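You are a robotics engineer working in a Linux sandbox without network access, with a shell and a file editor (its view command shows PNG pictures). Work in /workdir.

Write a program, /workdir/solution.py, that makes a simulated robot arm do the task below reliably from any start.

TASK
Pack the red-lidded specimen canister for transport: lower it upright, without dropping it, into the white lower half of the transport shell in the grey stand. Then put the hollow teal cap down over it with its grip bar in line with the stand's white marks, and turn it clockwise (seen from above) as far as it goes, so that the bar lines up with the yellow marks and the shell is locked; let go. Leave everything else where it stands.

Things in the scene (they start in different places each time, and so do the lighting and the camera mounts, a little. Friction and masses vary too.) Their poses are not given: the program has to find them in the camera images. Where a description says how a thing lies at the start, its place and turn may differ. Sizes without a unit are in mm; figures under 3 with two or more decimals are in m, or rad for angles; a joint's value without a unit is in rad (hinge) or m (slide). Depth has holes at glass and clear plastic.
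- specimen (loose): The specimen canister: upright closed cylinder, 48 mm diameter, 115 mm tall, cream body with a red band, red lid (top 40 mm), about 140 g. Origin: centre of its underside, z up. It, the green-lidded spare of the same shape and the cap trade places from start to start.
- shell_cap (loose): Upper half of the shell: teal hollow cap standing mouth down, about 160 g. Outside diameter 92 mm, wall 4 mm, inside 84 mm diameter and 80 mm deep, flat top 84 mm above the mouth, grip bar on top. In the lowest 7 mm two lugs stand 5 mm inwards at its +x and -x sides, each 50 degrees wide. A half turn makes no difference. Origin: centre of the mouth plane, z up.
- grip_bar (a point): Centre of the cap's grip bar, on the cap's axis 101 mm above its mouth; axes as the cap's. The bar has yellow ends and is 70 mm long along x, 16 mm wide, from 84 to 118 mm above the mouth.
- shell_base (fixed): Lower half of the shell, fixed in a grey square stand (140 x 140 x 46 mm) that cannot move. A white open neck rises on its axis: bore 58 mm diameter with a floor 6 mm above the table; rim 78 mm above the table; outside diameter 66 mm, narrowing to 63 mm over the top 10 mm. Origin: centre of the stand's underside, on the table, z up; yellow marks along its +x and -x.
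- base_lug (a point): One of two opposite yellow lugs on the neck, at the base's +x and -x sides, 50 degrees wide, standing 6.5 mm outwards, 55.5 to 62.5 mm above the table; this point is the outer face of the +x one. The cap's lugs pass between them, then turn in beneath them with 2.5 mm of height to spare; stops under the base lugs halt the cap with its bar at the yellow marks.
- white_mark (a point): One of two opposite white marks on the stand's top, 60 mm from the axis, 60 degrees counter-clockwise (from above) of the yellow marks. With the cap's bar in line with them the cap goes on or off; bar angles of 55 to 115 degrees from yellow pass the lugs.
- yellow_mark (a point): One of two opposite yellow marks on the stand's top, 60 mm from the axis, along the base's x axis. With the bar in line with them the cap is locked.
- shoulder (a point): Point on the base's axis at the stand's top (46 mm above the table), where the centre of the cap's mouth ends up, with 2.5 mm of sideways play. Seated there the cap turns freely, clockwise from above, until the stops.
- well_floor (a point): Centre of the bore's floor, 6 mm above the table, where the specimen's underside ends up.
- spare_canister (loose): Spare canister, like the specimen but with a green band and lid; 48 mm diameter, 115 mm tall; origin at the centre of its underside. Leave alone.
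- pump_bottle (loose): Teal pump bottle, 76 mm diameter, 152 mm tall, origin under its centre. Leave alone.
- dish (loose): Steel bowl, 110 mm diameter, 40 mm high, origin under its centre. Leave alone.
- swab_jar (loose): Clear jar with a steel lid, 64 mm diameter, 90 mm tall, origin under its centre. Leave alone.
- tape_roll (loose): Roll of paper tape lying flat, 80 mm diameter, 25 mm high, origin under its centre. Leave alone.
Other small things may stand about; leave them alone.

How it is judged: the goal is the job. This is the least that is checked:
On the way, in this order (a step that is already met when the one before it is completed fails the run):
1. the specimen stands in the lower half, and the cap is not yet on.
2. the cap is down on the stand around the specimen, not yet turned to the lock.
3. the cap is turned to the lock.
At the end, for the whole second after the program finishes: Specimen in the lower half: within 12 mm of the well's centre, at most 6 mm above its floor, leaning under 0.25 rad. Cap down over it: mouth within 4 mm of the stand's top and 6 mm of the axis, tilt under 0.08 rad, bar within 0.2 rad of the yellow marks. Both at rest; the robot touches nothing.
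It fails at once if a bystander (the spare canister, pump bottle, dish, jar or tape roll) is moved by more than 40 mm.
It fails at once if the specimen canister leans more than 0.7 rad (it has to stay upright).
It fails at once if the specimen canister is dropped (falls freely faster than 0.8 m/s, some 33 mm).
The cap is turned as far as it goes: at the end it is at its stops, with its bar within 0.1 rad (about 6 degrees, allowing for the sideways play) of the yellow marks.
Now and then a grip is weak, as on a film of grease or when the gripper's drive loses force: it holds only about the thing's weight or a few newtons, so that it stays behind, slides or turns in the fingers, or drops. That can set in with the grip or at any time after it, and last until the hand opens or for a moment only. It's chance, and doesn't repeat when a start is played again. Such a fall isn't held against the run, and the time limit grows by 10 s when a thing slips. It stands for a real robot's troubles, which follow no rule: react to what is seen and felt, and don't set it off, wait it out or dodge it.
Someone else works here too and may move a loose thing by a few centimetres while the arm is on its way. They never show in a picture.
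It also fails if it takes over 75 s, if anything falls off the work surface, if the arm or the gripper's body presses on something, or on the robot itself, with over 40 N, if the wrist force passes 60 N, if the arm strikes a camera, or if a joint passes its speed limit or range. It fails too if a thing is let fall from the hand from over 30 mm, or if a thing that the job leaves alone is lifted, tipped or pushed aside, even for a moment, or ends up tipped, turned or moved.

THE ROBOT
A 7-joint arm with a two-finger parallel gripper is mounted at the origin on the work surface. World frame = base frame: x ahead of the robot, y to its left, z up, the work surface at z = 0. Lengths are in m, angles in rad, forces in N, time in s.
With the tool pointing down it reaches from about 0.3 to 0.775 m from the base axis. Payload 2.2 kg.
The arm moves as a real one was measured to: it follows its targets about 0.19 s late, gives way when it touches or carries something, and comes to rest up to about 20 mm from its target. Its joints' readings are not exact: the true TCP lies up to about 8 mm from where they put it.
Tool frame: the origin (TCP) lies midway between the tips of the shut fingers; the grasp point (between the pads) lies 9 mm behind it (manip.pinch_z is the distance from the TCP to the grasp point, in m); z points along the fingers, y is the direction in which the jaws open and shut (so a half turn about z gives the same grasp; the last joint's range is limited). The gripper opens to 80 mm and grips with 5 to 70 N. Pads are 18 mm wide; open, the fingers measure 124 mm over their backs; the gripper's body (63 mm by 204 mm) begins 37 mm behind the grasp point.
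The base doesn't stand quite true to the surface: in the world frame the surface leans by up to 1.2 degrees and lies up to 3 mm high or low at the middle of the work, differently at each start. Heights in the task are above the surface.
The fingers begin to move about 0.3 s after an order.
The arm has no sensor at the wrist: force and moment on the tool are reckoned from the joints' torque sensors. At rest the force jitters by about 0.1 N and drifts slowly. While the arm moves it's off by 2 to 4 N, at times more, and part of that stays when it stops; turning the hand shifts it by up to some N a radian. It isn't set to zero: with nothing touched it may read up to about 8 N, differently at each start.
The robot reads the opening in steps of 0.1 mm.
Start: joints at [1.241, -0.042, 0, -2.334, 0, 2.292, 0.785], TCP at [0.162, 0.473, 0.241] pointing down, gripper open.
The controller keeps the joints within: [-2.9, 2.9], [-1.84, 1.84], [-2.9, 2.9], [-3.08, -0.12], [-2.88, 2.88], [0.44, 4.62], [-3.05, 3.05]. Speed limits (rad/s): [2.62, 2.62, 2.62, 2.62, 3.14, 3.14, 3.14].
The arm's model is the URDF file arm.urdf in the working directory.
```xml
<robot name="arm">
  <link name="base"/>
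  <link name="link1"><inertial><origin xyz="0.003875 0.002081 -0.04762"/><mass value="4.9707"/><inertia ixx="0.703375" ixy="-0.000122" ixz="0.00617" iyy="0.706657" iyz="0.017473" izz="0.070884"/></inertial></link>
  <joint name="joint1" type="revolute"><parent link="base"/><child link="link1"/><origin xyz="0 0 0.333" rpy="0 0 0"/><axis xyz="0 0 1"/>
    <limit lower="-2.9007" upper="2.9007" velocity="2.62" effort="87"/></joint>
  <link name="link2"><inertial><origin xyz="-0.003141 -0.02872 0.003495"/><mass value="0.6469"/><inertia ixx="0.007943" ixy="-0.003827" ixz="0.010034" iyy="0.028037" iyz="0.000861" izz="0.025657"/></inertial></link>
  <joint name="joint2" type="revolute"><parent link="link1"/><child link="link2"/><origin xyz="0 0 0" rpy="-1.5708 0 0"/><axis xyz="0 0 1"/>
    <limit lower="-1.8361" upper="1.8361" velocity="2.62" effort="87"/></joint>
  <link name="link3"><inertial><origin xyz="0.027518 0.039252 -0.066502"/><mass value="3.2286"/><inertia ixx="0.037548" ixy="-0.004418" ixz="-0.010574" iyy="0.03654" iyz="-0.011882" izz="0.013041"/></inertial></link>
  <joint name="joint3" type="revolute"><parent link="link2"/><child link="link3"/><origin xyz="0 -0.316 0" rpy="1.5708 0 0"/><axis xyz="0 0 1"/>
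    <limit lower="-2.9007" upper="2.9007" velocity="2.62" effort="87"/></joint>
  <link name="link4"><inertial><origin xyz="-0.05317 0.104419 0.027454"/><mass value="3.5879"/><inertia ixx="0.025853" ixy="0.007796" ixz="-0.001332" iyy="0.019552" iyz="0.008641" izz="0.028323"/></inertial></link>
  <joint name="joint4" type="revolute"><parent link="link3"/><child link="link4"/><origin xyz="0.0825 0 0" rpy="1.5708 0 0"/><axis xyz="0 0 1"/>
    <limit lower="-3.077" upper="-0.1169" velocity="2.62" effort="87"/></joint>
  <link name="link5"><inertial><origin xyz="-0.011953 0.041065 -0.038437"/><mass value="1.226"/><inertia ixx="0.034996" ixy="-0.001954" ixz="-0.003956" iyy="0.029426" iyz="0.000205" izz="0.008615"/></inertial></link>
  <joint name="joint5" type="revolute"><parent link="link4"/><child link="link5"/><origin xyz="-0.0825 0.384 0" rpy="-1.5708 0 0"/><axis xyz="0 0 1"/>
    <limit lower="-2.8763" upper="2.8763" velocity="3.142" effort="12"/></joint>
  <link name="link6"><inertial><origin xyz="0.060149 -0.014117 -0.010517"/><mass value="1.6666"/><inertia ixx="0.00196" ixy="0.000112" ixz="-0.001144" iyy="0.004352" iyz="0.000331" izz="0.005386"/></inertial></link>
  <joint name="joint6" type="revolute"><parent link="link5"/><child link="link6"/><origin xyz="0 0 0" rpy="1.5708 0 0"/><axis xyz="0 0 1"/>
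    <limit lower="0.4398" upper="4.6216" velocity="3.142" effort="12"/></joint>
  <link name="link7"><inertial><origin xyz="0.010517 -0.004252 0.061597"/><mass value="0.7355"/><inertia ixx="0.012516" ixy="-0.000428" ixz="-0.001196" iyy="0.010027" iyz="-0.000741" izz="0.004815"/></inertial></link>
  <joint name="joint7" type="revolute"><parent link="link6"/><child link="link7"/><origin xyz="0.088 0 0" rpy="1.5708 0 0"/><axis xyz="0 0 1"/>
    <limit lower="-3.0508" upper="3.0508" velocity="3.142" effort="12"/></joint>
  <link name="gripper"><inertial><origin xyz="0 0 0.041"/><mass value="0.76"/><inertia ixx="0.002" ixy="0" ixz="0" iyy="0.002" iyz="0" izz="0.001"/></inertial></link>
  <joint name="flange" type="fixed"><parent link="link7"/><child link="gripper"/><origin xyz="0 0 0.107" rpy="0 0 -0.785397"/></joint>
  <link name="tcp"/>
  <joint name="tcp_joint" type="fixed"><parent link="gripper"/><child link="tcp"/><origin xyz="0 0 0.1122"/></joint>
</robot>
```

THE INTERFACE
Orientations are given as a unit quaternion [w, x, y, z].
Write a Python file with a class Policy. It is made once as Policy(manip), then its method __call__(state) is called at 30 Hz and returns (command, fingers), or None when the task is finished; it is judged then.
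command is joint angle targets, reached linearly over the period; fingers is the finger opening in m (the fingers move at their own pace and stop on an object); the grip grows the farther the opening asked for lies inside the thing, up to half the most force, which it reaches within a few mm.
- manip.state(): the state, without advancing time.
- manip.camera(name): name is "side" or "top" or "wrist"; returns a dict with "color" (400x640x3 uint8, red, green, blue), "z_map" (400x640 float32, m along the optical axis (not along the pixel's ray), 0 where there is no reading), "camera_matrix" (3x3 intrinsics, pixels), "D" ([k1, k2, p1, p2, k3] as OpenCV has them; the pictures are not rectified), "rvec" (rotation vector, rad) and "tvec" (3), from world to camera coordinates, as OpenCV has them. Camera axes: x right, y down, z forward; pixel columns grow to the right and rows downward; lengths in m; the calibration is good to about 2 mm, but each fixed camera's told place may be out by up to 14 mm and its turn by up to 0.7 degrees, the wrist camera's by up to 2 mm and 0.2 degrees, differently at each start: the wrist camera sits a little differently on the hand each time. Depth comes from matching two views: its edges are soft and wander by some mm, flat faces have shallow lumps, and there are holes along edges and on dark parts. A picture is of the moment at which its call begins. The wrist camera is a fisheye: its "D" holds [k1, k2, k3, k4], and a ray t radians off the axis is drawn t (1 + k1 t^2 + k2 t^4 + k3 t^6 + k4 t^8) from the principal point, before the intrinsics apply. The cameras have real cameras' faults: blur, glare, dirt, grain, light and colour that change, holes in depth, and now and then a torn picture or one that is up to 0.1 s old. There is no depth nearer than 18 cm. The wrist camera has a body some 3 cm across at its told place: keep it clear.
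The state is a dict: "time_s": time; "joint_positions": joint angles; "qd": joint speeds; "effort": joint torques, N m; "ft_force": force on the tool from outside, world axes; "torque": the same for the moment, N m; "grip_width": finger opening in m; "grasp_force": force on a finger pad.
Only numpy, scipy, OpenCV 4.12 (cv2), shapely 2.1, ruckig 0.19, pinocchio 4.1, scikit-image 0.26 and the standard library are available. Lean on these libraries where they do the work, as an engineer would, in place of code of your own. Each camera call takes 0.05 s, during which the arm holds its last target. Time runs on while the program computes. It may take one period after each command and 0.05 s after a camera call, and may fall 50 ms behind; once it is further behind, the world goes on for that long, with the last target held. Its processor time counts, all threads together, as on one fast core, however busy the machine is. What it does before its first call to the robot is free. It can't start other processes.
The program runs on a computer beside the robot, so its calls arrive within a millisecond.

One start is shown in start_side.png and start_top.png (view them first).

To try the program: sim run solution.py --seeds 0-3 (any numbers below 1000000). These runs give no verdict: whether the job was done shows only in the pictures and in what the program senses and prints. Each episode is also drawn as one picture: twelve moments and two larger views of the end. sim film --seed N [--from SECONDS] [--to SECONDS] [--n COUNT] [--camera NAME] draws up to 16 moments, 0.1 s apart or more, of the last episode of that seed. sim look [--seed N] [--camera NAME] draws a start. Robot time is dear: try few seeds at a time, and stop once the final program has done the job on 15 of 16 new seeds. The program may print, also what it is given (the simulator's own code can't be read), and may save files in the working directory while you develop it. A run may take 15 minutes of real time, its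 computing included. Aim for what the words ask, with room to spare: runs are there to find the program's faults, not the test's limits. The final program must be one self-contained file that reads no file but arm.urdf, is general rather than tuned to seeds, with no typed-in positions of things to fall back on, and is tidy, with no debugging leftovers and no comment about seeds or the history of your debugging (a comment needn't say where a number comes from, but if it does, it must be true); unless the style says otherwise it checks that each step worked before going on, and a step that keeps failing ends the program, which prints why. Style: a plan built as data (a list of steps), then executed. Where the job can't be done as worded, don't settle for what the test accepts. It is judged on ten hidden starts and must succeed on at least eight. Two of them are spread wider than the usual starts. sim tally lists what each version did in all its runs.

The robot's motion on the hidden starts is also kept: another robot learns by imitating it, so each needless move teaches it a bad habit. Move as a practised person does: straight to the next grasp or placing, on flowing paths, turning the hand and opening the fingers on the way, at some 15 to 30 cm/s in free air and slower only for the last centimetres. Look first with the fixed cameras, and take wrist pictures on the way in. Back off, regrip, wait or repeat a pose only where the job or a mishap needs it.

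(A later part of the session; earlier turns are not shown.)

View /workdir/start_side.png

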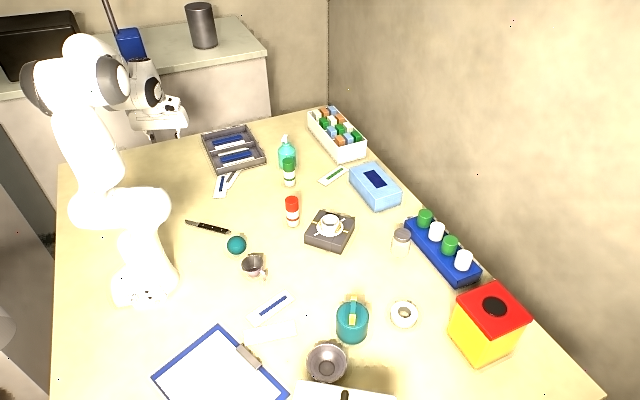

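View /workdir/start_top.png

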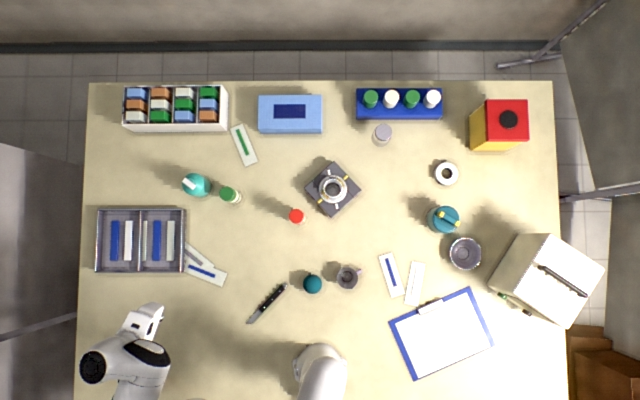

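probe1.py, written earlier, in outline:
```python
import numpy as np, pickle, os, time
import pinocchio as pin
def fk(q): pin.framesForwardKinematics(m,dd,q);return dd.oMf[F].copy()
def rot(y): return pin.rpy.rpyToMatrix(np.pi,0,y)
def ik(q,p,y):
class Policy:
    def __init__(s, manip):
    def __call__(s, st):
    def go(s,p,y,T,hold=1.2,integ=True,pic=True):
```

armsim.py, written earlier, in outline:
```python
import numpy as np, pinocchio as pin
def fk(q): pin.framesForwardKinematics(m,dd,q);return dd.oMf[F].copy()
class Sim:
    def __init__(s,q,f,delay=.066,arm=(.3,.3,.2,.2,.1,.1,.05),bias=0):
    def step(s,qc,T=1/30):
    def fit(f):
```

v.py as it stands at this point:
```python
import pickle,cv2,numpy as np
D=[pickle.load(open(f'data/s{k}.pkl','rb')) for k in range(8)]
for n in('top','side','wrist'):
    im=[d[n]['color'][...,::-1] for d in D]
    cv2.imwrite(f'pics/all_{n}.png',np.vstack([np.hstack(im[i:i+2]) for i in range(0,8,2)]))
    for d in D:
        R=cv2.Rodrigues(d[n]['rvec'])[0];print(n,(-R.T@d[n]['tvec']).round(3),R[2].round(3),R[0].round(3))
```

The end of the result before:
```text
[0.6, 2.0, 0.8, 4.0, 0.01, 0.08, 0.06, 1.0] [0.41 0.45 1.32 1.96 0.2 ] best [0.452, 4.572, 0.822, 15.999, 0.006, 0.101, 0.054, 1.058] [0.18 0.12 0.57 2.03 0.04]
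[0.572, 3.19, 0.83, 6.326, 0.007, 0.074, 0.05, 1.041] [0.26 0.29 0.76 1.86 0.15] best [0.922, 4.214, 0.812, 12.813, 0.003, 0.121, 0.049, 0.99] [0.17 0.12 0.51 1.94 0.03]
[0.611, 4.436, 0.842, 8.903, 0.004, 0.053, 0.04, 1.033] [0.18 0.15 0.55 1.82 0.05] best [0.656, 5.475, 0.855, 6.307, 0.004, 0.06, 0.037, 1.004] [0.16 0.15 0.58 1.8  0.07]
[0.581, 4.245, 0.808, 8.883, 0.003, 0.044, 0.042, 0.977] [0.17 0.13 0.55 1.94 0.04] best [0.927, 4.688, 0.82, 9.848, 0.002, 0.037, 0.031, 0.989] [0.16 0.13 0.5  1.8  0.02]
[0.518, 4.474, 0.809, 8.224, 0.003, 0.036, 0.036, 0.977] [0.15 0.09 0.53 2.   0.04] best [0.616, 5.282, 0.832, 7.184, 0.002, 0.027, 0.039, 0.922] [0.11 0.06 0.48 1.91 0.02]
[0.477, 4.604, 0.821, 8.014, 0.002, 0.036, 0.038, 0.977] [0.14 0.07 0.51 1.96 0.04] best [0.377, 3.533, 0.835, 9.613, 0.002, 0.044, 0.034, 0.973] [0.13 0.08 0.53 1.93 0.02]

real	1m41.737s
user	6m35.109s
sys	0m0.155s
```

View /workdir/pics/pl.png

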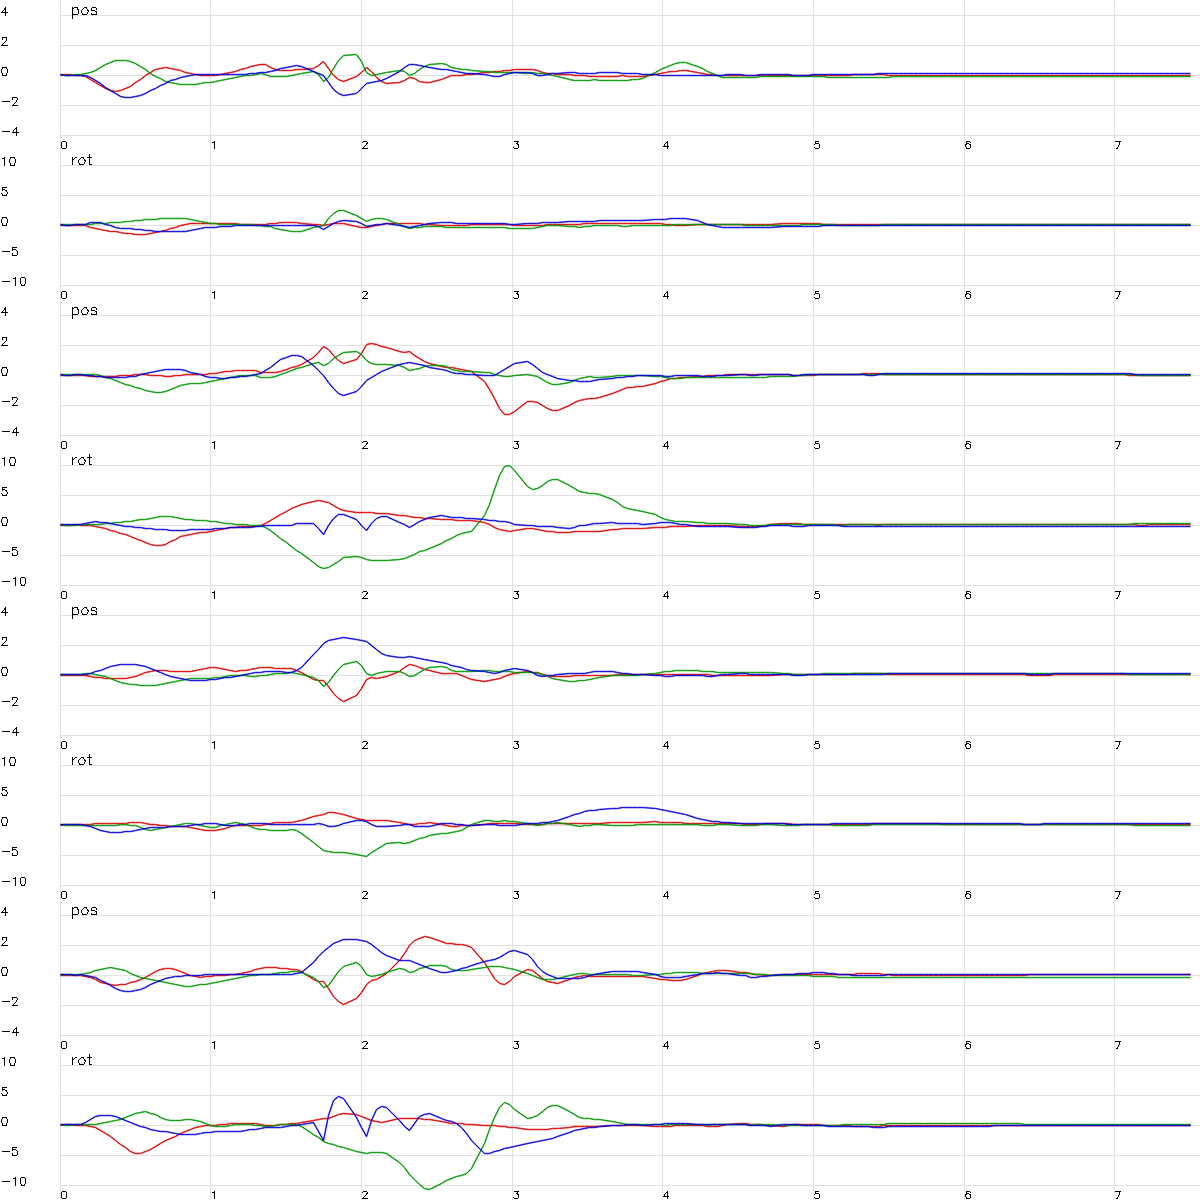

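```bash
cd /workdir; cat > v4.py <<'E'
import pickle,glob
from probe1 import *
f=sorted(glob.glob('data/p*.pkl'))[1];log,pics=pickle.load(open(f,'rb'))
def ortho(k,h,half=.1,res=.0003):
    s,c=pics[k];Q=cloud(c,True);ok=(c['z_map']>0)&(abs(Q[...,2])<.02);co=plane(Q[ok][::5]);T=fk(s['joint_positions'])
    g=np.arange(-half,half,res);X,Y=np.meshgrid(T.translation[0]-g,T.translation[1]-g,indexing='ij');P=np.dstack([X,Y,X*co[0]+Y*co[1]+co[2]+h])
    uv=cv2.fisheye.projectPoints(P.reshape(-1,1,3),c['rvec'],c['tvec'],c['camera_matrix'],c['D'])[0].reshape(len(g),len(g),2).astype('f4')
    H=Q[...,2]-Q[...,:2]@co[:2]-co[2];hm=cv2.applyColorMap(np.clip((H+.01)/.14*255,0,255).astype('u1'),cv2.COLORMAP_TURBO);hm[c['z_map']==0]=0
    return np.vstack([cv2.remap(c['color'][...,::-1],uv,None,1),cv2.resize(hm,(667,417))])
cv2.imwrite('pics/o.png',np.hstack([ortho(6,.046),ortho(8,.118),ortho(2,.115)]))
E
python3 v4.py
```

View /workdir/pics/o.png

```text
ruckig ok
```

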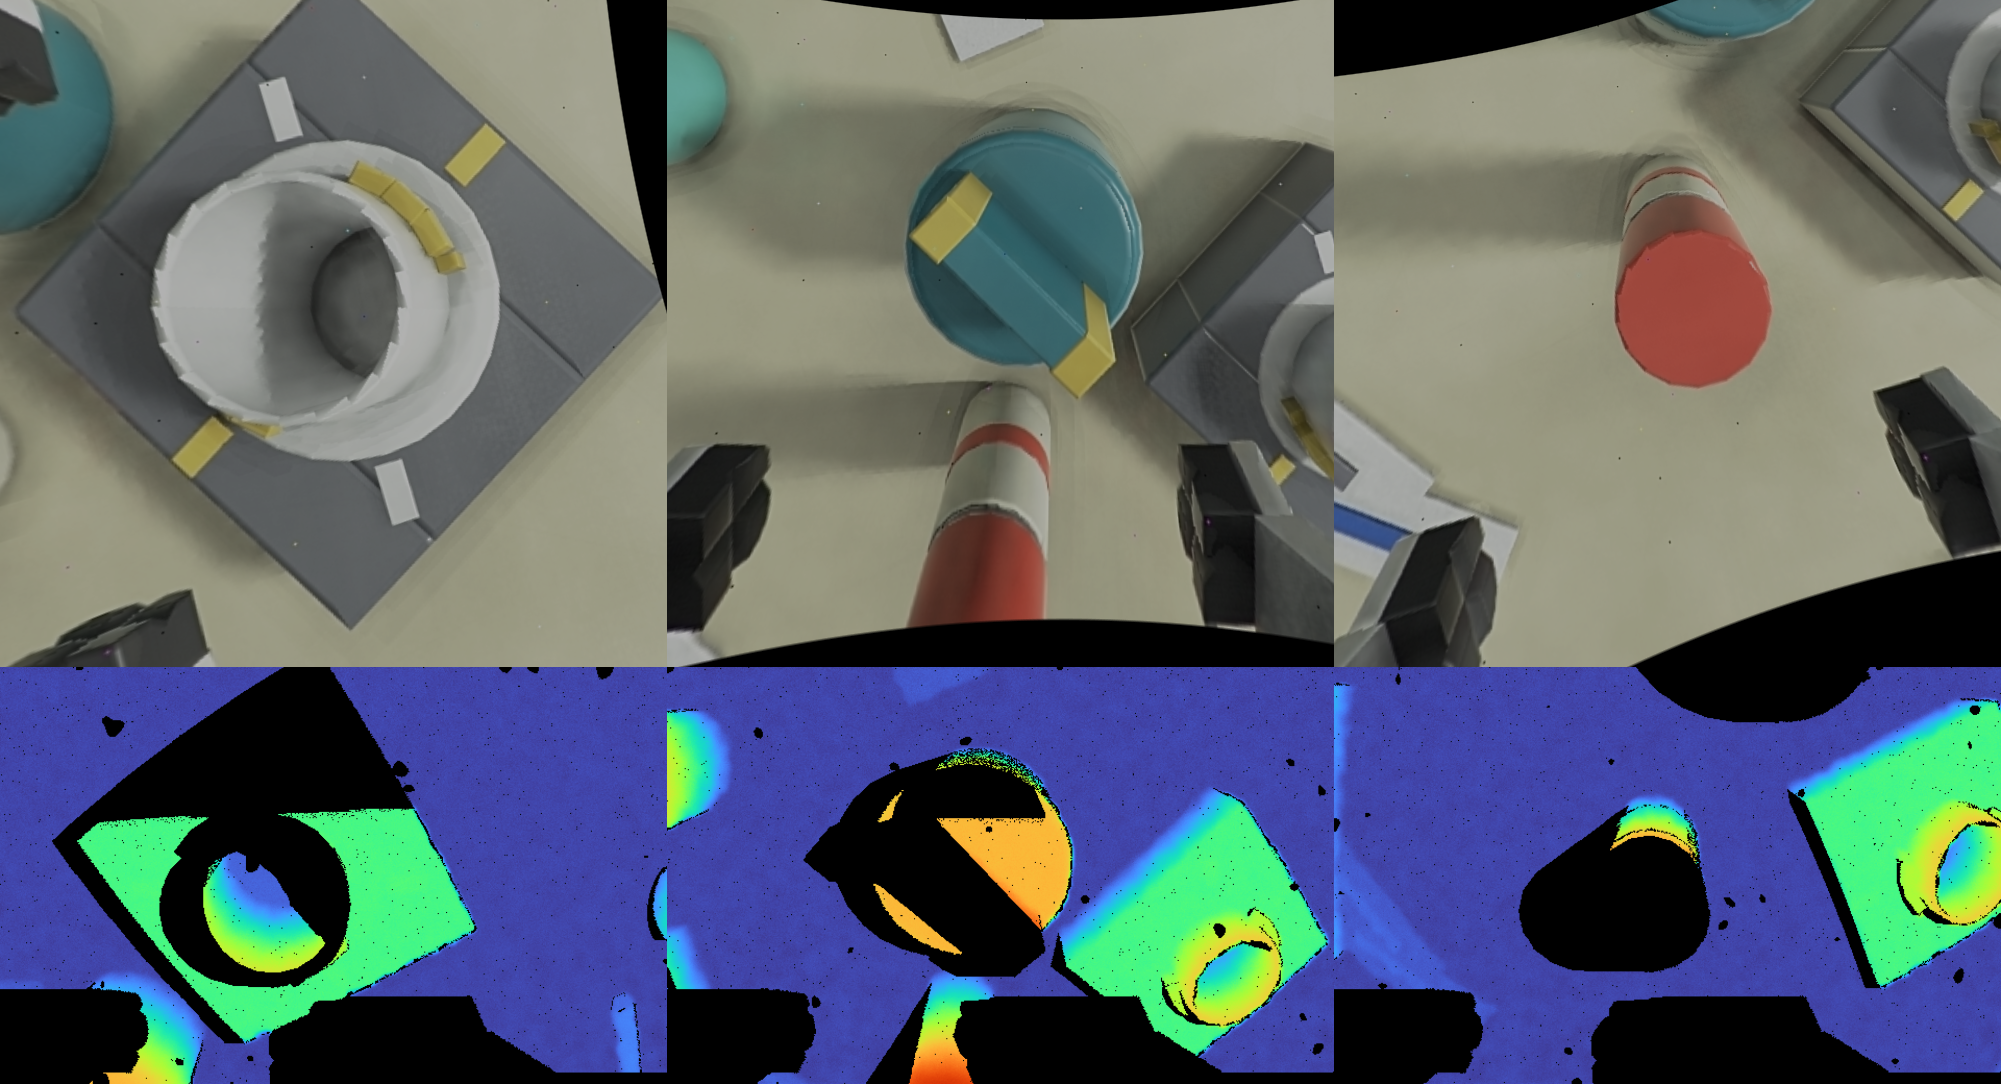

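```bash
cd /workdir; cat > p1.py <<'E'
"""Pack the specimen canister in the transport shell and lock the cap over it.

The fixed cameras give a rough layout. On the way in, known shapes are fitted to the edges in the
wrist pictures, which places the target, and the thing in the hand, relative to the hand itself.
The job is the list PLAN at the end of this file, which Policy executes.
"""
from collections import deque
from dataclasses import dataclass, field
from functools import cached_property, lru_cache
from typing import Callable

import cv2
import numpy as np
import pinocchio as pin
import ruckig
from scipy.spatial import ConvexHull

cv2.setNumThreads(1)

TICK = 1 / 30
UP = np.array([0.0, 0.0, 1.0])


class StepFailed(Exception):
    """A step did not do what it should; the message says why."""


# ---------------------------------------------------------------------------------------------
# Geometry
# ---------------------------------------------------------------------------------------------

def pose(x=0.0, y=0.0, z=0.0, yaw=0.0):
    return pin.SE3(pin.rpy.rpyToMatrix(0.0, 0.0, float(yaw)), np.array([x, y, z], float))


def apply(frame, points):
    return points @ frame.rotation.T + frame.translation


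def yaw_of(frame):
    return np.arctan2(frame.rotation[1, 0], frame.rotation[0, 0])


def half_turn_wrap(angle):
    return (angle + np.pi / 2) % np.pi - np.pi / 2


def ramp(value, low, high):
    return np.clip((value - low) / (high - low), 0.0, 1.0)


class Solid:
    """A convex body. If it has a contrast, that mix of R, G and B is higher inside its outline."""

    def __init__(self, vertices, contrast=None):
        self.vertices = vertices
        self.contrast = contrast
        self.faces = np.unique(ConvexHull(vertices).equations.round(7), axis=0)

    def hides(self, eye, points, margin):
        """Which points lie behind the body, grown by the margin, as seen from the eye."""
        gap = margin - self.faces[:, :3] @ eye - self.faces[:, 3]
        rate = (points - eye) @ self.faces[:, :3].T + 1e-12
        crossing = gap / rate
        enter = np.where(rate < 0, crossing, 0.0).max(axis=1)
        leave = np.where(rate > 0, crossing, 1.0).min(axis=1)
        return enter < np.minimum(leave, 1.0)


def cylinder(radius, bottom, top, contrast=None):
    angles = np.linspace(0, 2 * np.pi, 36, endpoint=False)
    return Solid(np.array([[radius * np.cos(a), radius * np.sin(a), z]
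                           for z in (bottom, top) for a in angles]), contrast)


def box(xs, ys, zs, yaw=0.0, contrast=None):
    corners = np.array([[x, y, z] for x in xs for y in ys for z in zs])
    return Solid(apply(pose(yaw=yaw), corners), contrast)


# ---------------------------------------------------------------------------------------------
# The things
# ---------------------------------------------------------------------------------------------

def redness(rgb):
    r, g, b = np.moveaxis(rgb, -1, 0)
    return ramp((r - g - 1.5 * abs(g - b)) / (r + 8), 0.08, 0.25)


def tealness(rgb):
    r, g, b = np.moveaxis(rgb, -1, 0)
    return ramp((np.minimum(g, 1.2 * b) - r) / (g + 8), 0.1, 0.28) * ramp(g / (b + 1), 0.6, 0.72)


def yellowness(rgb):
    r, g, b = np.moveaxis(rgb, -1, 0)
    return 2 * (r - b) / (r + g + b + 24)


def brightness(rgb):
    return np.log(rgb.mean(axis=-1) + 8)


@dataclass(frozen=True)
class Ring:
    """Evidence for a thing's place: the mean of a cue over a ring about its axis at some height.

    The cue is a function of colour, or a (low, high) range in which the measured height lies.
    """
    cue: object
    height: float
    inner: float
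    outer: float
    weight: float


@dataclass(frozen=True)
class Spot:
    """Evidence for a thing's turn: a cue at a point of it, and at the opposite point."""
    cue: Callable
    height: float
    radius: float
    angle: float
    weight: float


@dataclass(eq=False)
class Thing:
    name: str
    radius: float
    height: float
    solids: list
    rings: list
    least_score: float
    spots: list = field(default_factory=list)
    grip_height: float = 0.0


RED, TEAL = np.array([1.0, -0.7, -0.3]), np.array([-1.0, 0.3, 0.7])
YELLOW, BRIGHT = np.array([0.8, 0.2, -1.0]), np.array([0.4, 0.4, 0.2])

SHOULDER, RIM, WELL_FLOOR = 0.046, 0.078, 0.006
WHITE_MARKS = np.radians(60)

SPECIMEN = Thing(
    "specimen", radius=0.024, height=0.115, grip_height=0.097, least_score=0.55,
    solids=[cylinder(0.024, 0.075, 0.115, RED), cylinder(0.0238, 0.0, 0.075)],
    rings=[Ring(redness, 0.115, 0.0, 0.022, 1.0), Ring(redness, 0.115, 0.028, 0.042, -0.8),
           Ring((-0.05, 0.085), 0.115, 0.0, 0.018, -0.6)])

CAP = Thing(
    "cap", radius=0.046, height=0.118, grip_height=0.104, least_score=0.5,
    solids=[cylinder(0.046, 0.0, 0.084, TEAL),
            box((-0.023, 0.023), (-0.008, 0.008), (0.084, 0.118)),
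            *[box((0.023, 0.035), (-0.008, 0.008), (0.084, 0.118), yaw, YELLOW) for yaw in (0, np.pi)]],
    rings=[Ring(tealness, 0.084, 0.0, 0.044, 0.5), Ring(tealness, 0.084, 0.034, 0.044, 0.6),
           Ring(tealness, 0.084, 0.05, 0.062, -0.6), Ring((-0.05, 0.06), 0.084, 0.0, 0.04, -0.8),
           Ring((0.128, 0.3), 0.14, 0.0, 0.04, -1.5)],
    spots=[Spot(yellowness, 0.118, 0.029, 0.0, 1.0), Spot(yellowness, 0.118, 0.012, 0.0, -0.5)])

STAND = Thing(
    "stand", radius=0.07, height=RIM, least_score=0.5,
    solids=[cylinder(0.048, SHOULDER - 0.001, SHOULDER, BRIGHT), cylinder(0.034, SHOULDER, RIM),
            cylinder(0.04, 0.0555, 0.0625),
            *[box((0.051, 0.069), (-0.004, 0.004), (SHOULDER, SHOULDER + 0.0004), yaw + half, BRIGHT)
              for yaw in (0, WHITE_MARKS) for half in (0, np.pi)]],
    rings=[Ring((0.032, 0.062), SHOULDER, 0.046, 0.066, 0.7), Ring((0.03, 0.07), SHOULDER, 0.102, 0.112, -0.5),
           Ring(brightness, SHOULDER, 0.036, 0.046, 0.6), Ring(brightness, SHOULDER, 0.051, 0.067, -0.6),
           Ring(tealness, SHOULDER, 0.0, 0.066, -1.0)],
    spots=[Spot(yellowness, SHOULDER, 0.06, 0.0, 1.0), Spot(yellowness, SHOULDER, 0.06, WHITE_MARKS, -1.0),
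           *[Spot(brightness, SHOULDER, 0.06, mark + side, weight)
             for mark in (0, WHITE_MARKS) for side, weight in ((0, 1.0), (-0.2, -0.5), (0.2, -0.5))]])

FINGER = box((-0.011, 0.011), (0.0, 0.024), (-0.05, 0.0))


# ---------------------------------------------------------------------------------------------
# Vision
# ---------------------------------------------------------------------------------------------

@lru_cache
def pixel_rays(matrix, distortion, shape, stride):
    """The ray (x, y, 1) through every stride-th pixel. Four coefficients mean a fisheye."""
    rows, columns = np.mgrid[:shape[0]:stride, :shape[1]:stride]
    pixels = np.dstack([columns, rows]).reshape(-1, 1, 2).astype(float)
    undistort = cv2.fisheye.undistortPoints if len(distortion) == 4 else cv2.undistortPoints
    flat = undistort(pixels, np.reshape(matrix, (3, 3)), np.array(distortion))
    return np.dstack([flat.reshape(*rows.shape, 2), np.ones(rows.shape)])


@lru_cache
def ring_kernel(inner, outer, cell):
    reach = int(outer / cell)
    radius = np.hypot(*np.mgrid[-reach:reach + 1, -reach:reach + 1]) * cell
    kernel = ((radius >= inner) & (radius <= outer)).astype(np.float32)
    return kernel / kernel.sum()


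class View:
    """One picture. Blockers are the (solid, pose) pairs known to stand in front of the scene."""

    def __init__(self, picture, stride, blockers=()):
        self.colour = cv2.medianBlur(picture["color"], 3).astype(np.float32)
        self.depth = picture["z_map"]
        self.matrix, self.distortion = picture["camera_matrix"], picture["D"]
        self.from_world = pin.SE3(cv2.Rodrigues(picture["rvec"])[0], np.array(picture["tvec"], float))
        self.eye = self.from_world.inverse().translation.copy()
        self.stride = stride
        self.blockers = list(blockers)

    @cached_property
    def cloud(self):
        """World points of the strided depth picture, NaN where there is no reading."""
        rays = pixel_rays(tuple(self.matrix.ravel()), tuple(self.distortion), self.depth.shape, self.stride)
        depth = self.depth[::self.stride, ::self.stride]
        return apply(self.from_world.inverse(), rays * np.where(depth > 0, depth, np.nan)[..., None])

    def project(self, points):
        local = apply(self.from_world, points.reshape(-1, 3))
        local[:, 2] = np.maximum(local[:, 2], 0.01)
        project = cv2.fisheye.projectPoints if len(self.distortion) == 4 else cv2.projectPoints
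        pixels = project(local[:, None], np.zeros(3), np.zeros(3), self.matrix, self.distortion)[0]
        return pixels.reshape(*points.shape[:-1], 2).astype(np.float32)

    def sample(self, pixels):
        return cv2.remap(self.colour, pixels.astype(np.float32), None, cv2.INTER_LINEAR,
                         borderMode=cv2.BORDER_REPLICATE)

    @cached_property
    def clear(self):
        """Mask of the pixels that show the scene and not a blocker."""
        mask = np.ones(self.depth.shape, np.uint8)
        for solid, frame in self.blockers:
            outline = cv2.convexHull(self.project(apply(frame, solid.vertices)).astype(np.int32))
            cv2.fillConvexPoly(mask, outline, 0)
        return cv2.erode(mask, np.ones((9, 9), np.uint8))

    def is_clear(self, pixels):
        return cv2.remap(self.clear, pixels.astype(np.float32), None, cv2.INTER_NEAREST) > 0

    def table(self):
        """The table's plane as (dz/dx, dz/dy, z at the origin), or None if too little of it shows."""
        points = self.cloud.reshape(-1, 3)
        radius = np.hypot(points[:, 0], points[:, 1])
        points = points[(abs(points[:, 2]) < 0.04) & (radius < 0.85) & (points[:, 0] > 0.05)]
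        if len(points) < 1500:
            return None
        points = points[::len(points) // 1500]
        design = np.c_[points[:, :2], np.ones(len(points))]
        keep = abs(points[:, 2] - np.median(points[:, 2])) < 0.015
        for _ in range(6):
            plane = np.linalg.lstsq(design[keep], points[keep, 2], rcond=None)[0]
            error = abs(points[:, 2] - design @ plane)
            keep = error < 3.5 * np.median(error[keep]) + 1e-4
        return plane

    def heights(self, plane):
        return (self.cloud[..., 2] - self.cloud[..., :2] @ plane[:2] - plane[2]).astype(np.float32)


def on_table(plane, x, y, yaw=0.0):
    """The pose of a thing standing upright on the table."""
    tilt = pin.exp3(np.array([plane[1], -plane[0], 0.0]))
    return pin.SE3(tilt @ pose(yaw=yaw).rotation, np.array([x, y, plane @ [x, y, 1.0]]))


def search(view, thing, plane, centre, reach, cell):
    """Find a thing standing on the table within reach of centre: its rough pose and a score."""
    rim = int(max(ring.outer for ring in thing.rings) / cell)
    counts = (np.broadcast_to(reach, 2) / cell).astype(int) + rim
    shape = tuple(2 * counts + 1)
    # Projection is smooth, so it is done on a coarse grid and interpolated.
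    coarse = [(n + 3) // 4 for n in shape]
    xs, ys = (c + cell * ((np.arange(m) + 0.5) * n / m - n / 2) for c, m, n in zip(centre, coarse, shape))
    x, y = np.meshgrid(xs, ys, indexing="ij")
    ground = np.dstack([x, y, plane[0] * x + plane[1] * y + plane[2]])
    normal = on_table(plane, 0, 0).rotation[:, 2]
    heights = view.heights(plane)

    @lru_cache
    def pixels_at(height):
        return cv2.resize(view.project(ground + height * normal), shape[::-1])

    @lru_cache
    def layer(cue, height):
        pixels = pixels_at(height)
        valid = view.is_clear(pixels)
        if callable(cue):
            return cue(view.sample(pixels)).astype(np.float32), valid.astype(np.float32)
        measured = cv2.remap(heights, pixels / view.stride, None, cv2.INTER_NEAREST)
        inside = (measured > cue[0]) & (measured < cue[1])
        return inside.astype(np.float32), (valid & np.isfinite(measured)).astype(np.float32)

    score = np.zeros(shape, np.float32)
    for ring in thing.rings:
        values, valid = layer(ring.cue, ring.height)
        kernel = ring_kernel(ring.inner, ring.outer, cell)
        seen = cv2.filter2D(valid, -1, kernel)
        score += ring.weight * cv2.filter2D(values * valid, -1, kernel) / np.maximum(seen, 0.25)
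        if callable(ring.cue):
            score[seen < 0.25] = -np.inf
    score = score[rim:-rim, rim:-rim]
    peak = np.array(np.unravel_index(score.argmax(), score.shape)) + rim

    yaw = 0.0
    if thing.spots:
        yaws, di, dj = np.meshgrid(np.radians(np.arange(0, 180, 3)), *[np.arange(-1, 2)] * 2)
        votes = np.zeros(yaws.shape)
        for spot in thing.spots:
            values, valid = layer(spot.cue, spot.height)
            around = np.linspace(0, 2 * np.pi, 60)

            def read(image, angles, i=0, j=0):
                return image[np.rint(peak[0] + i + spot.radius / cell * np.cos(angles)).astype(int),
                             np.rint(peak[1] + j + spot.radius / cell * np.sin(angles)).astype(int)]

            usual = np.average(read(values, around), weights=read(valid, around) + 1e-6)
            evidence = cv2.GaussianBlur((values - usual) * valid, (0, 0), 0.002 / cell)
            for half in (0, np.pi):
                votes += spot.weight * read(evidence, yaws + spot.angle + half, di, dj)
        yaw = yaws.flat[votes.argmax()]
    return on_table(plane, *(centre + cell * (peak - counts)), yaw), float(score.max())


def outline(view, thing, frame):
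    """Visible points of a thing's outlines in its own frame, their outward normals in the picture,
    and the colour contrast to expect at each."""
    to_camera = view.from_world * frame
    eye = frame.actInv(view.eye)
    found = []
    for solid in thing.solids:
        if solid.contrast is None:
            continue
        local = apply(to_camera, solid.vertices)
        flat = (local[:, :2] / np.maximum(local[:, 2:], 0.01)).astype(np.float32)
        hull = cv2.convexHull(flat, returnPoints=False).ravel()
        corners = solid.vertices[hull]
        edges = np.roll(corners, -1, axis=0) - corners
        lengths = np.linalg.norm(np.roll(flat[hull], -1, axis=0) - flat[hull], axis=1) * view.matrix[0, 0]
        counts = np.maximum(np.rint(lengths / 6), lengths > 2).astype(int)
        edge = np.repeat(np.arange(len(hull)), counts)
        share = (np.arange(len(edge)) - np.repeat(counts.cumsum() - counts, counts) + 0.5) / counts[edge]
        points = corners[edge] + share[:, None] * edges[edge]
        visible = np.ones(len(points), bool)
        for other in thing.solids:
            if other is not solid:
                visible &= ~other.hides(eye, points, -0.0005)
        found.append(np.c_[points, edges[edge], np.tile(solid.contrast, (len(edge), 1))][visible])
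    points, edges, contrasts = np.hsplit(np.vstack(found), 3)
    if len(points) == 0:
        return points, points[:, :2], contrasts
    pixels, ahead = view.project(apply(frame, np.array([points, points + 0.02 * edges])))
    tangents = (ahead - pixels) / (np.linalg.norm(ahead - pixels, axis=1, keepdims=True) + 1e-9)
    visible = ((pixels > 4) & (pixels < np.array(view.depth.shape[::-1]) - 5)).all(axis=1)
    for solid, place in view.blockers:
        relative = place.actInv(frame)
        visible &= ~solid.hides(place.actInv(view.eye), apply(relative, points), 0.0015)
    return points[visible], np.c_[tangents[:, 1], -tangents[:, 0]][visible], contrasts[visible]


def fit(view, thing, frame, spread, reaches=(14, 8, 4, 3)):
    """Fit a thing's outlines to the picture's edges, starting from frame.

    Spread is how far it may be from there along and about its own axes at its grip height.
    Returns the pose and the share of the outline that lies on an edge.
    """
    pivot = pose(z=thing.grip_height)
    moved = np.zeros(6)
    for reach in reaches:
        points, normals, contrasts = outline(view, thing, frame)
        if len(points) < 20:
            return frame, 0.0
        arms = points - pivot.translation
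        motions = [np.broadcast_to(axis, arms.shape) for axis in np.eye(3)]
        motions += [np.cross(axis, arms) for axis in np.eye(3)]
        pixels = view.project(apply(frame, np.array([points] + [points + 1e-3 * m for m in motions])))
        jacobian = ((pixels[1:] - pixels[0]) * normals).sum(axis=2).T / 1e-3

        steps = np.arange(-reach - 2, reach + 3)
        colours = view.sample(pixels[0][:, None] + steps[:, None] * normals[:, None])
        profile = np.einsum("nsc,nc->ns", colours, contrasts)
        fall = profile[:, :-2] - profile[:, 2:]
        best = (fall[:, 1:-1] * (1 - 0.5 * (steps[2:-2] / reach) ** 2)).argmax(axis=1) + 1
        before, peak, after = (fall[np.arange(len(best)), best + k] for k in (-1, 0, 1))
        bend = np.maximum(2 * peak - before - after, 1e-3)
        offset = steps[best + 1] + np.clip(0.5 * (after - before) / bend, -0.5, 0.5)
        strength = ramp(peak / (colours.mean(axis=(1, 2)) + 10), 0.03, 0.12)

        change = np.zeros(6)
        for scale in reach * np.array([1.0, 0.5, 0.3, 0.25]):
            weights = strength / (1 + ((offset - jacobian @ change) / scale) ** 2) ** 2 / 4
            change = np.linalg.solve(jacobian.T * weights @ jacobian + np.diag(spread ** -2.0),
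                                     jacobian.T @ (weights * offset) - moved / spread ** 2)
        moved += change
        frame = frame * pivot * pin.exp6(change) * pivot.inverse()
    return frame, float(np.mean((abs(offset - jacobian @ change) < 1.5) & (strength > 0.3)))
E
cat > t1.py <<'E'
import pickle,glob,time
exec(open('p1.py').read())
from armsim import fk
np.set_printoptions(precision=4,suppress=True,linewidth=160)
def draw(view,thing,fr,im,col=(0,255,0)):
    p,n,c=outline(view,thing,fr)
    if len(p)==0: return
    for u,k in zip(view.project(apply(fr,p)),n): cv2.line(im,tuple(np.rint(u*16).astype(int)),tuple(np.rint((u+3*k)*16).astype(int)),col,1,16,4)
if __name__=='__main__':
  for k in range(8):
    d=pickle.load(open(f'data/s{k}.pkl','rb'))
    for n in('top','side'):
        t=time.time();v=View(d[n],1);pl=v.table();o=[]
        for th in(SPECIMEN,CAP,STAND):
            f,s=search(v,th,pl,np.array([.5,0]),(.3,.56),.004);o.append(f'{f.translation[:2].round(3)} {np.degrees(yaw_of(f)):4.0f} {s:.2f}')
        print(k,n,' | '.join(o),round(time.time()-t,3))
  ims=[]
  for f in sorted(glob.glob('data/p*.pkl')):
    log,pics=pickle.load(open(f,'rb'));row=[]
    for (s,c),th in zip(pics[1:],[SPECIMEN]*2+[STAND]*4+[CAP]*2):
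        t=time.time();T=fk(s['joint_positions']);w=s['grip_width']
        v=View(c,4,[(FINGER,T*pose(yaw=a)*pose(y=w/2)) for a in(0,np.pi)]);pl=v.table()
        f0,sc=search(v,th,pl,T.translation[:2]+[.02,-.02],.07,.003);t1=time.time()
        f1,q=fit(v,th,f0,np.array([.02,.02,.01,1e-4,1e-4,.2]));t2=time.time()
        print(th.name,f0.translation,round(yaw_of(f0),3),round(sc,2),f1.translation,round(yaw_of(f1),3),round(q,2),'dz %.1f'%(1e3*(f1.translation[2]-f0.translation[2])),'ms',int((t1-t)*1e3),int((t2-t1)*1e3))
        im=c['color'][...,::-1].copy();draw(v,th,f1,im);im[v.clear==0]//=2;row.append(im)
    ims.append(row)
  cv2.imwrite('pics/f.png',np.vstack([np.hstack([r[i] for i in(1,5,7)]) for r in ims]))
E
OMP_NUM_THREADS=1 python3 t1.py
```

View /workdir/pics/f.png

```text
0 top [0.5   0.216]    0 1.00 | [0.592 0.348]  156 0.79 | [0.64  0.036]   45 0.95 0.175
0 side [0.512 0.188]   -0 0.83 | [0.596 0.292]  141 0.77 | [0.656 0.012]   45 0.92 0.151
1 top [0.604 0.304]   -0 0.95 | [0.56  0.212]  111 0.95 | [ 0.568 -0.132]  138 1.02 0.117
1 side [0.604 0.316]   -0 0.77 | [0.556 0.212]  102 0.71 | [ 0.572 -0.12 ]  138 0.85 0.114
2 top [ 0.564 -0.26 ]    0 0.98 | [0.508 0.068]  156 0.88 | [ 0.612 -0.1  ]    6 0.92 0.116
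2 side [ 0.564 -0.26 ]    0 0.78 | [0.504 0.048]  156 0.59 | [ 0.62  -0.092]    6 0.90 0.113
3 top [0.568 0.336]    0 0.97 | [ 0.516 -0.328]  111 0.97 | [ 0.608 -0.156]  129 0.99 0.108
3 side [0.544 0.332]    0 0.81 | [ 0.5   -0.344]  120 0.75 | [ 0.596 -0.156]  132 0.91 0.108
4 top [0.576 0.344]    0 0.98 | [ 0.44  -0.196]   39 0.87 | [ 0.592 -0.068]  156 0.89 0.111
4 side [0.568 0.348]    0 0.80 | [ 0.436 -0.204]   39 0.85 | [ 0.596 -0.056]  159 0.73 0.114
5 top [0.476 0.24 ]   -0 0.95 | [0.6  0.22]   51 0.94 | [0.532 0.072]  135 1.00 0.113
5 side [0.468 0.228]    0 0.80 | [0.588 0.192]   36 0.53 | [0.528 0.068]  135 1.00 0.114
6 top [0.56 0.32]   -0 0.97 | [0.432 0.06 ]   87 0.88 | [0.656 0.012]  168 0.95 0.125
6 side [0.576 0.336]    0 0.80 | [0.444 0.068]   87 0.60 | [0.672 0.028]  165 0.96 0.121
7 top [ 0.448 -0.396]   -0 0.98 | [0.512 0.228]   51 0.97 | [0.512 0.044]  153 1.03 0.122
7 side [ 0.772 -0.52 ]   -0 0.61 | [0.5   0.228]   39 0.74 | [0.5   0.052]  153 0.89 0.122
specimen [ 0.5592 -0.2393  0.0008] 0.0 0.97 [ 0.5542 -0.2391 -0.005 ] -0.009 0.95 dz -5.8 ms 12 4
specimen [ 0.561  -0.2401  0.0009] 0.0 0.96 [ 0.5539 -0.2375 -0.0033] -0.021 1.0 dz -4.2 ms 7 4
stand [ 0.617  -0.0981  0.0032] 0.157 0.86 [ 0.6195 -0.0944  0.002 ] 0.148 0.98 dz -1.2 ms 21 9
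stand [ 0.6197 -0.0974  0.0033] 0.157 0.79 [ 0.6209 -0.0953  0.0019] 0.147 1.0 dz -1.4 ms 21 10
stand [ 0.6193 -0.0935  0.0033] 0.157 0.92 [ 0.6201 -0.0929  0.0021] 0.147 1.0 dz -1.2 ms 20 10
stand [ 0.6148 -0.0829  0.0031] 0.314 0.87 [ 0.6191 -0.0915  0.0026] 0.148 0.99 dz -0.4 ms 20 10
cap [0.5199 0.0772 0.0016] 2.67 1.03 [ 0.5156  0.0786 -0.0093] 2.786 0.75 dz -11.0 ms 14 7
cap [0.5194 0.0796 0.0017] 2.67 0.98 [ 0.5144  0.0798 -0.0074] 2.759 0.69 dz -9.1 ms 18 6
specimen [0.4912 0.238  0.0043] 0.0 1.0 [0.4899 0.2381 0.0004] 0.004 1.0 dz -4.0 ms 7 4
specimen [0.4897 0.2388 0.0045] 0.0 0.99 [0.488  0.2388 0.001 ] 0.017 0.97 dz -3.5 ms 7 4
stand [0.5474 0.0663 0.0044] 2.409 0.93 [0.5456 0.0694 0.004 ] 2.388 1.0 dz -0.4 ms 21 10
stand [0.5459 0.0684 0.0044] 2.409 0.85 [0.5469 0.0687 0.004 ] 2.388 1.0 dz -0.4 ms 21 10
stand [0.5458 0.0683 0.0044] 2.409 0.98 [0.5459 0.0709 0.0041] 2.388 0.98 dz -0.4 ms 21 9
stand [0.5454 0.072  0.0045] 2.409 0.95 [0.5446 0.072  0.0046] 2.39 1.0 dz 0.0 ms 21 11
cap [0.6194 0.2204 0.0038] 0.785 0.93 [ 0.6178  0.2219 -0.005 ] 0.82 0.78 dz -8.8 ms 14 6
cap [0.6197 0.2217 0.0039] 0.628 0.95 [ 0.6166  0.2225 -0.003 ] 0.814 0.69 dz -7.0 ms 13 7
specimen [0.6044 0.3051 0.0093] -0.0 0.99 [0.602  0.3048 0.0045] -0.0 1.0 dz -4.7 ms 7 4
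specimen [0.6206 0.2969 0.0094] -0.0 0.99 [0.6171 0.2963 0.0055] 0.012 0.88 dz -3.9 ms 7 4
stand [ 0.5625 -0.1408  0.0023] 2.408 0.85 [ 0.5605 -0.1391  0.0006] 2.405 0.99 dz -1.7 ms 22 9
stand [ 0.5649 -0.1438  0.0023] 2.408 0.77 [ 0.5636 -0.1407  0.0006] 2.405 1.0 dz -1.7 ms 22 9
stand [ 0.5617 -0.1386  0.0023] 2.408 0.94 [ 0.5612 -0.1355  0.0006] 2.405 0.99 dz -1.6 ms 21 10
stand [ 0.5604 -0.133   0.0021] 2.408 0.92 [ 0.5606 -0.1339  0.0011] 2.406 1.0 dz -1.0 ms 22 9
cap [0.5582 0.2092 0.0071] 1.833 0.85 [ 0.5552  0.2112 -0.0034] 1.832 0.71 dz -10.5 ms 13 6
cap [0.559  0.2122 0.007 ] 1.833 0.8 [ 0.5533  0.2121 -0.0023] 1.814 0.59 dz -9.3 ms 14 7
specimen [0.5202 0.199  0.0059] 0.0 1.0 [0.5173 0.1982 0.0012] 0.015 0.9 dz -4.8 ms 7 4
specimen [0.5187 0.1997 0.0056] 0.0 1.0 [0.5149 0.1986 0.0006] -0.007 0.94 dz -5.0 ms 7 4
stand [0.6591 0.0156 0.0046] 0.785 0.81 [0.6582 0.0136 0.002 ] 0.806 1.0 dz -2.5 ms 21 10
stand [0.659  0.0096 0.0047] 0.785 0.81 [0.659  0.0107 0.0019] 0.806 1.0 dz -2.8 ms 19 9
stand [0.6583 0.0138 0.0045] 0.785 0.87 [0.6607 0.015  0.0021] 0.807 1.0 dz -2.5 ms 22 10
stand [0.6564 0.0152 0.0043] 0.785 0.87 [0.6596 0.0161 0.0027] 0.808 1.0 dz -1.6 ms 21 10
cap [0.614  0.332  0.0054] 2.67 0.96 [ 0.6091  0.3317 -0.0074] 2.682 0.68 dz -12.9 ms 14 7
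cap [0.6118 0.3325 0.0051] 2.67 0.98 [ 0.6073  0.3321 -0.0058] 2.681 0.64 dz -10.9 ms 14 7
```

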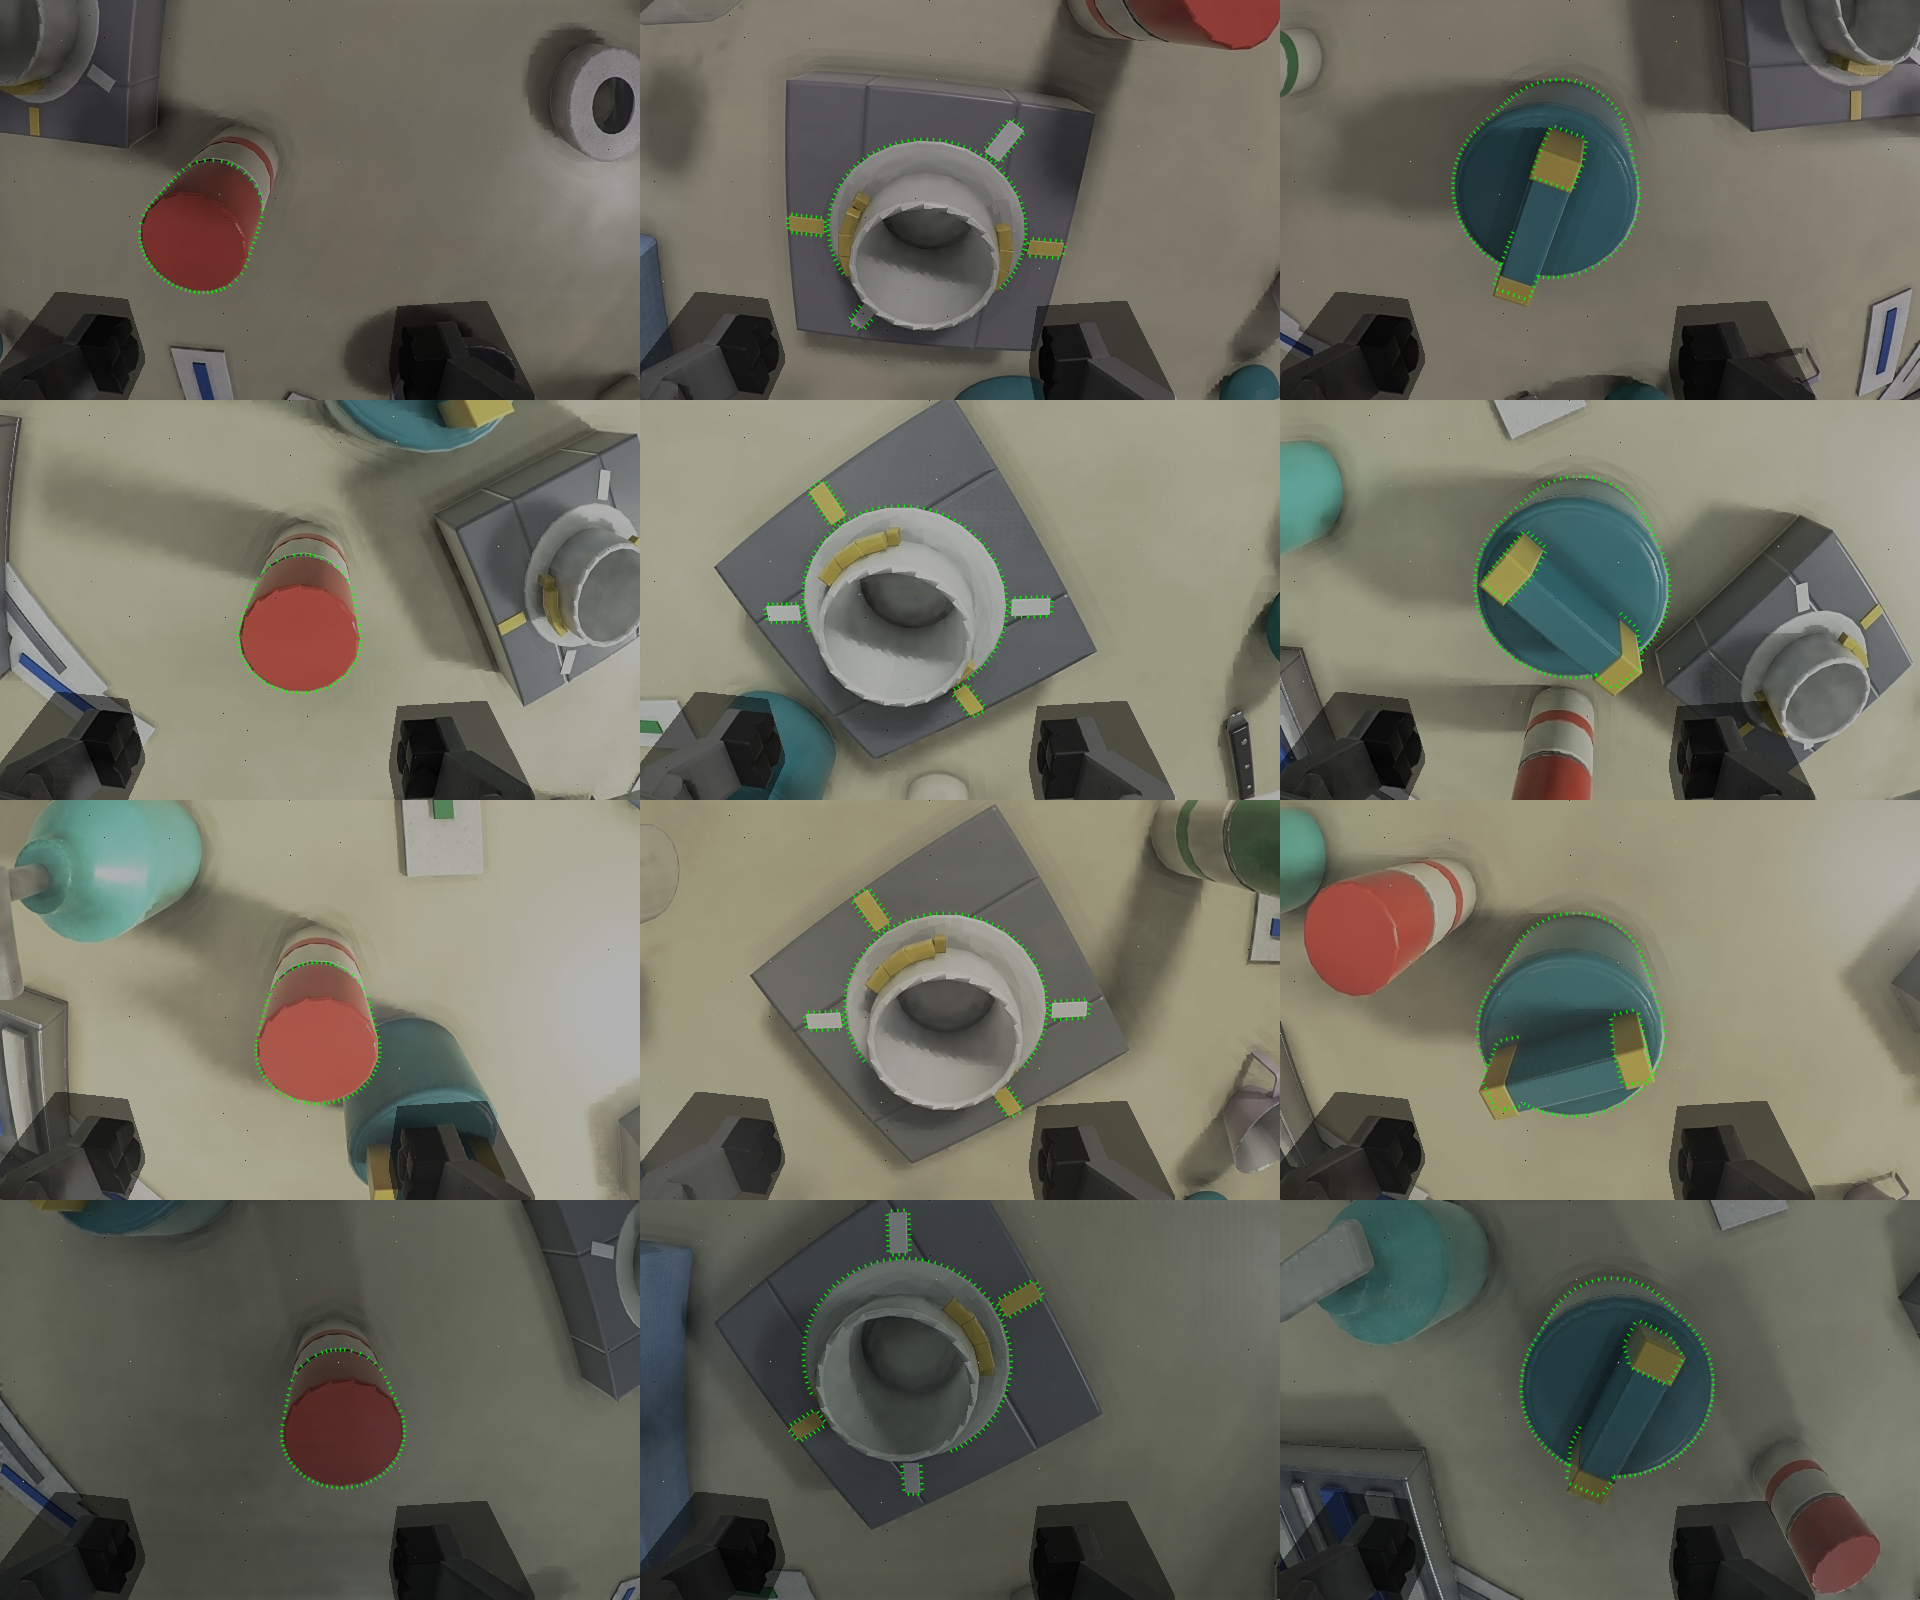

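```bash
cd /workdir; cat > cal.py <<'E'
import pickle,glob,time
src=open('p1.py').read().replace("float(np.mean((abs(offset - jacobian @ change) < 1.5) & (strength > 0.3)))","float(np.mean(strength/(1+(offset - jacobian @ change)**2)))")
exec(src)
from armsim import fk
np.set_printoptions(precision=2,suppress=True,linewidth=160)
def cyl(r,b,t,c=None,f=0):
    a=np.linspace(0,2*np.pi,36,endpoint=False);pr=[(r,b),(r,t-f),(r-.3*f,t-.3*f),(r-f,t)]
    return Solid(np.array([[q*np.cos(x),q*np.sin(x),z] for q,z in pr for x in a]),c)
V={SPECIMEN:[],CAP:[]}
for f in sorted(glob.glob('data/p*.pkl')):
    log,pics=pickle.load(open(f,'rb'))
    for (s,c),th in zip(pics[1:],[SPECIMEN]*2+[STAND]*4+[CAP]*2):
        if th is STAND: continue
        T=fk(s['joint_positions']);w=s['grip_width'];v=View(c,4,[(FINGER,T*pose(yaw=a)*pose(y=w/2)) for a in(0,np.pi)]);pl=v.table()
        f0,sc=search(v,th,pl,T.translation[:2],.07,.003);V[th].append((v,fit(v,th,f0*pose(z=-.0008),np.array([.02,.02,1e-4,1e-4,1e-4,.2]))[0]))
def cap(x):
    x=x/1e3;CAP.solids=[cyl(x[0],0,.084,TEAL,x[1]),box((-x[2],x[2]),(-.008,.008),(.084,.118)),*[box((x[2],x[3]),(-x[4],x[4]),(x[5],x[6]),y,YELLOW) for y in(0,np.pi)]];return CAP
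def spec(x):
    x=x/1e3;SPECIMEN.solids=[cyl(x[0],x[2],.115,RED,x[1]),cyl(x[5],x[3],x[4],RED),cyl(.023,0,.075)];return SPECIMEN
def sc(th,sz=3e-4): return [fit(v,th,f,np.array([.02,.02,sz,1e-4,1e-4,.2]),(5,3,3)) for v,f in V[th]]
for mk,x in((cap,[45.7,4,23,35,8,84,118]),(spec,[23.7,1,75,30,46,23.7])):
    x=np.array(x,float);best=np.mean([q for f,q in sc(mk(x))])
    for st in(4,2,2,1,1,.5,.5,.25,.25):
        for i in range(len(x)):
            for d in(-st,st):
                y=x.copy();y[i]+=d
                if y[1]<.1: continue
                b=np.mean([q for f,q in sc(mk(y))])
                if b>best: best,x=b,y;break
    th=mk(x);r=sc(th,.01);print(th.name,x,best,np.array([(a.translation-f.translation)[2]*1e3 for (a,q),(v,f) in zip(r,V[th])]))
E
OMP_NUM_THREADS=1 python3 cal.py
```

```text
cap [ 45.45   6.75  23.25  35.25   8.25  84.75 118.25] 0.6618821367385839 [ 0.12  0.47  1.18  0.8  -0.29 -0.61 -1.77 -1.11]
specimen [23.7   0.75 76.25 26.   46.   19.7 ] 0.7950483488892062 [-0.22  0.    0.3   0.15 -0.26 -0.08 -0.79 -1.05]
```

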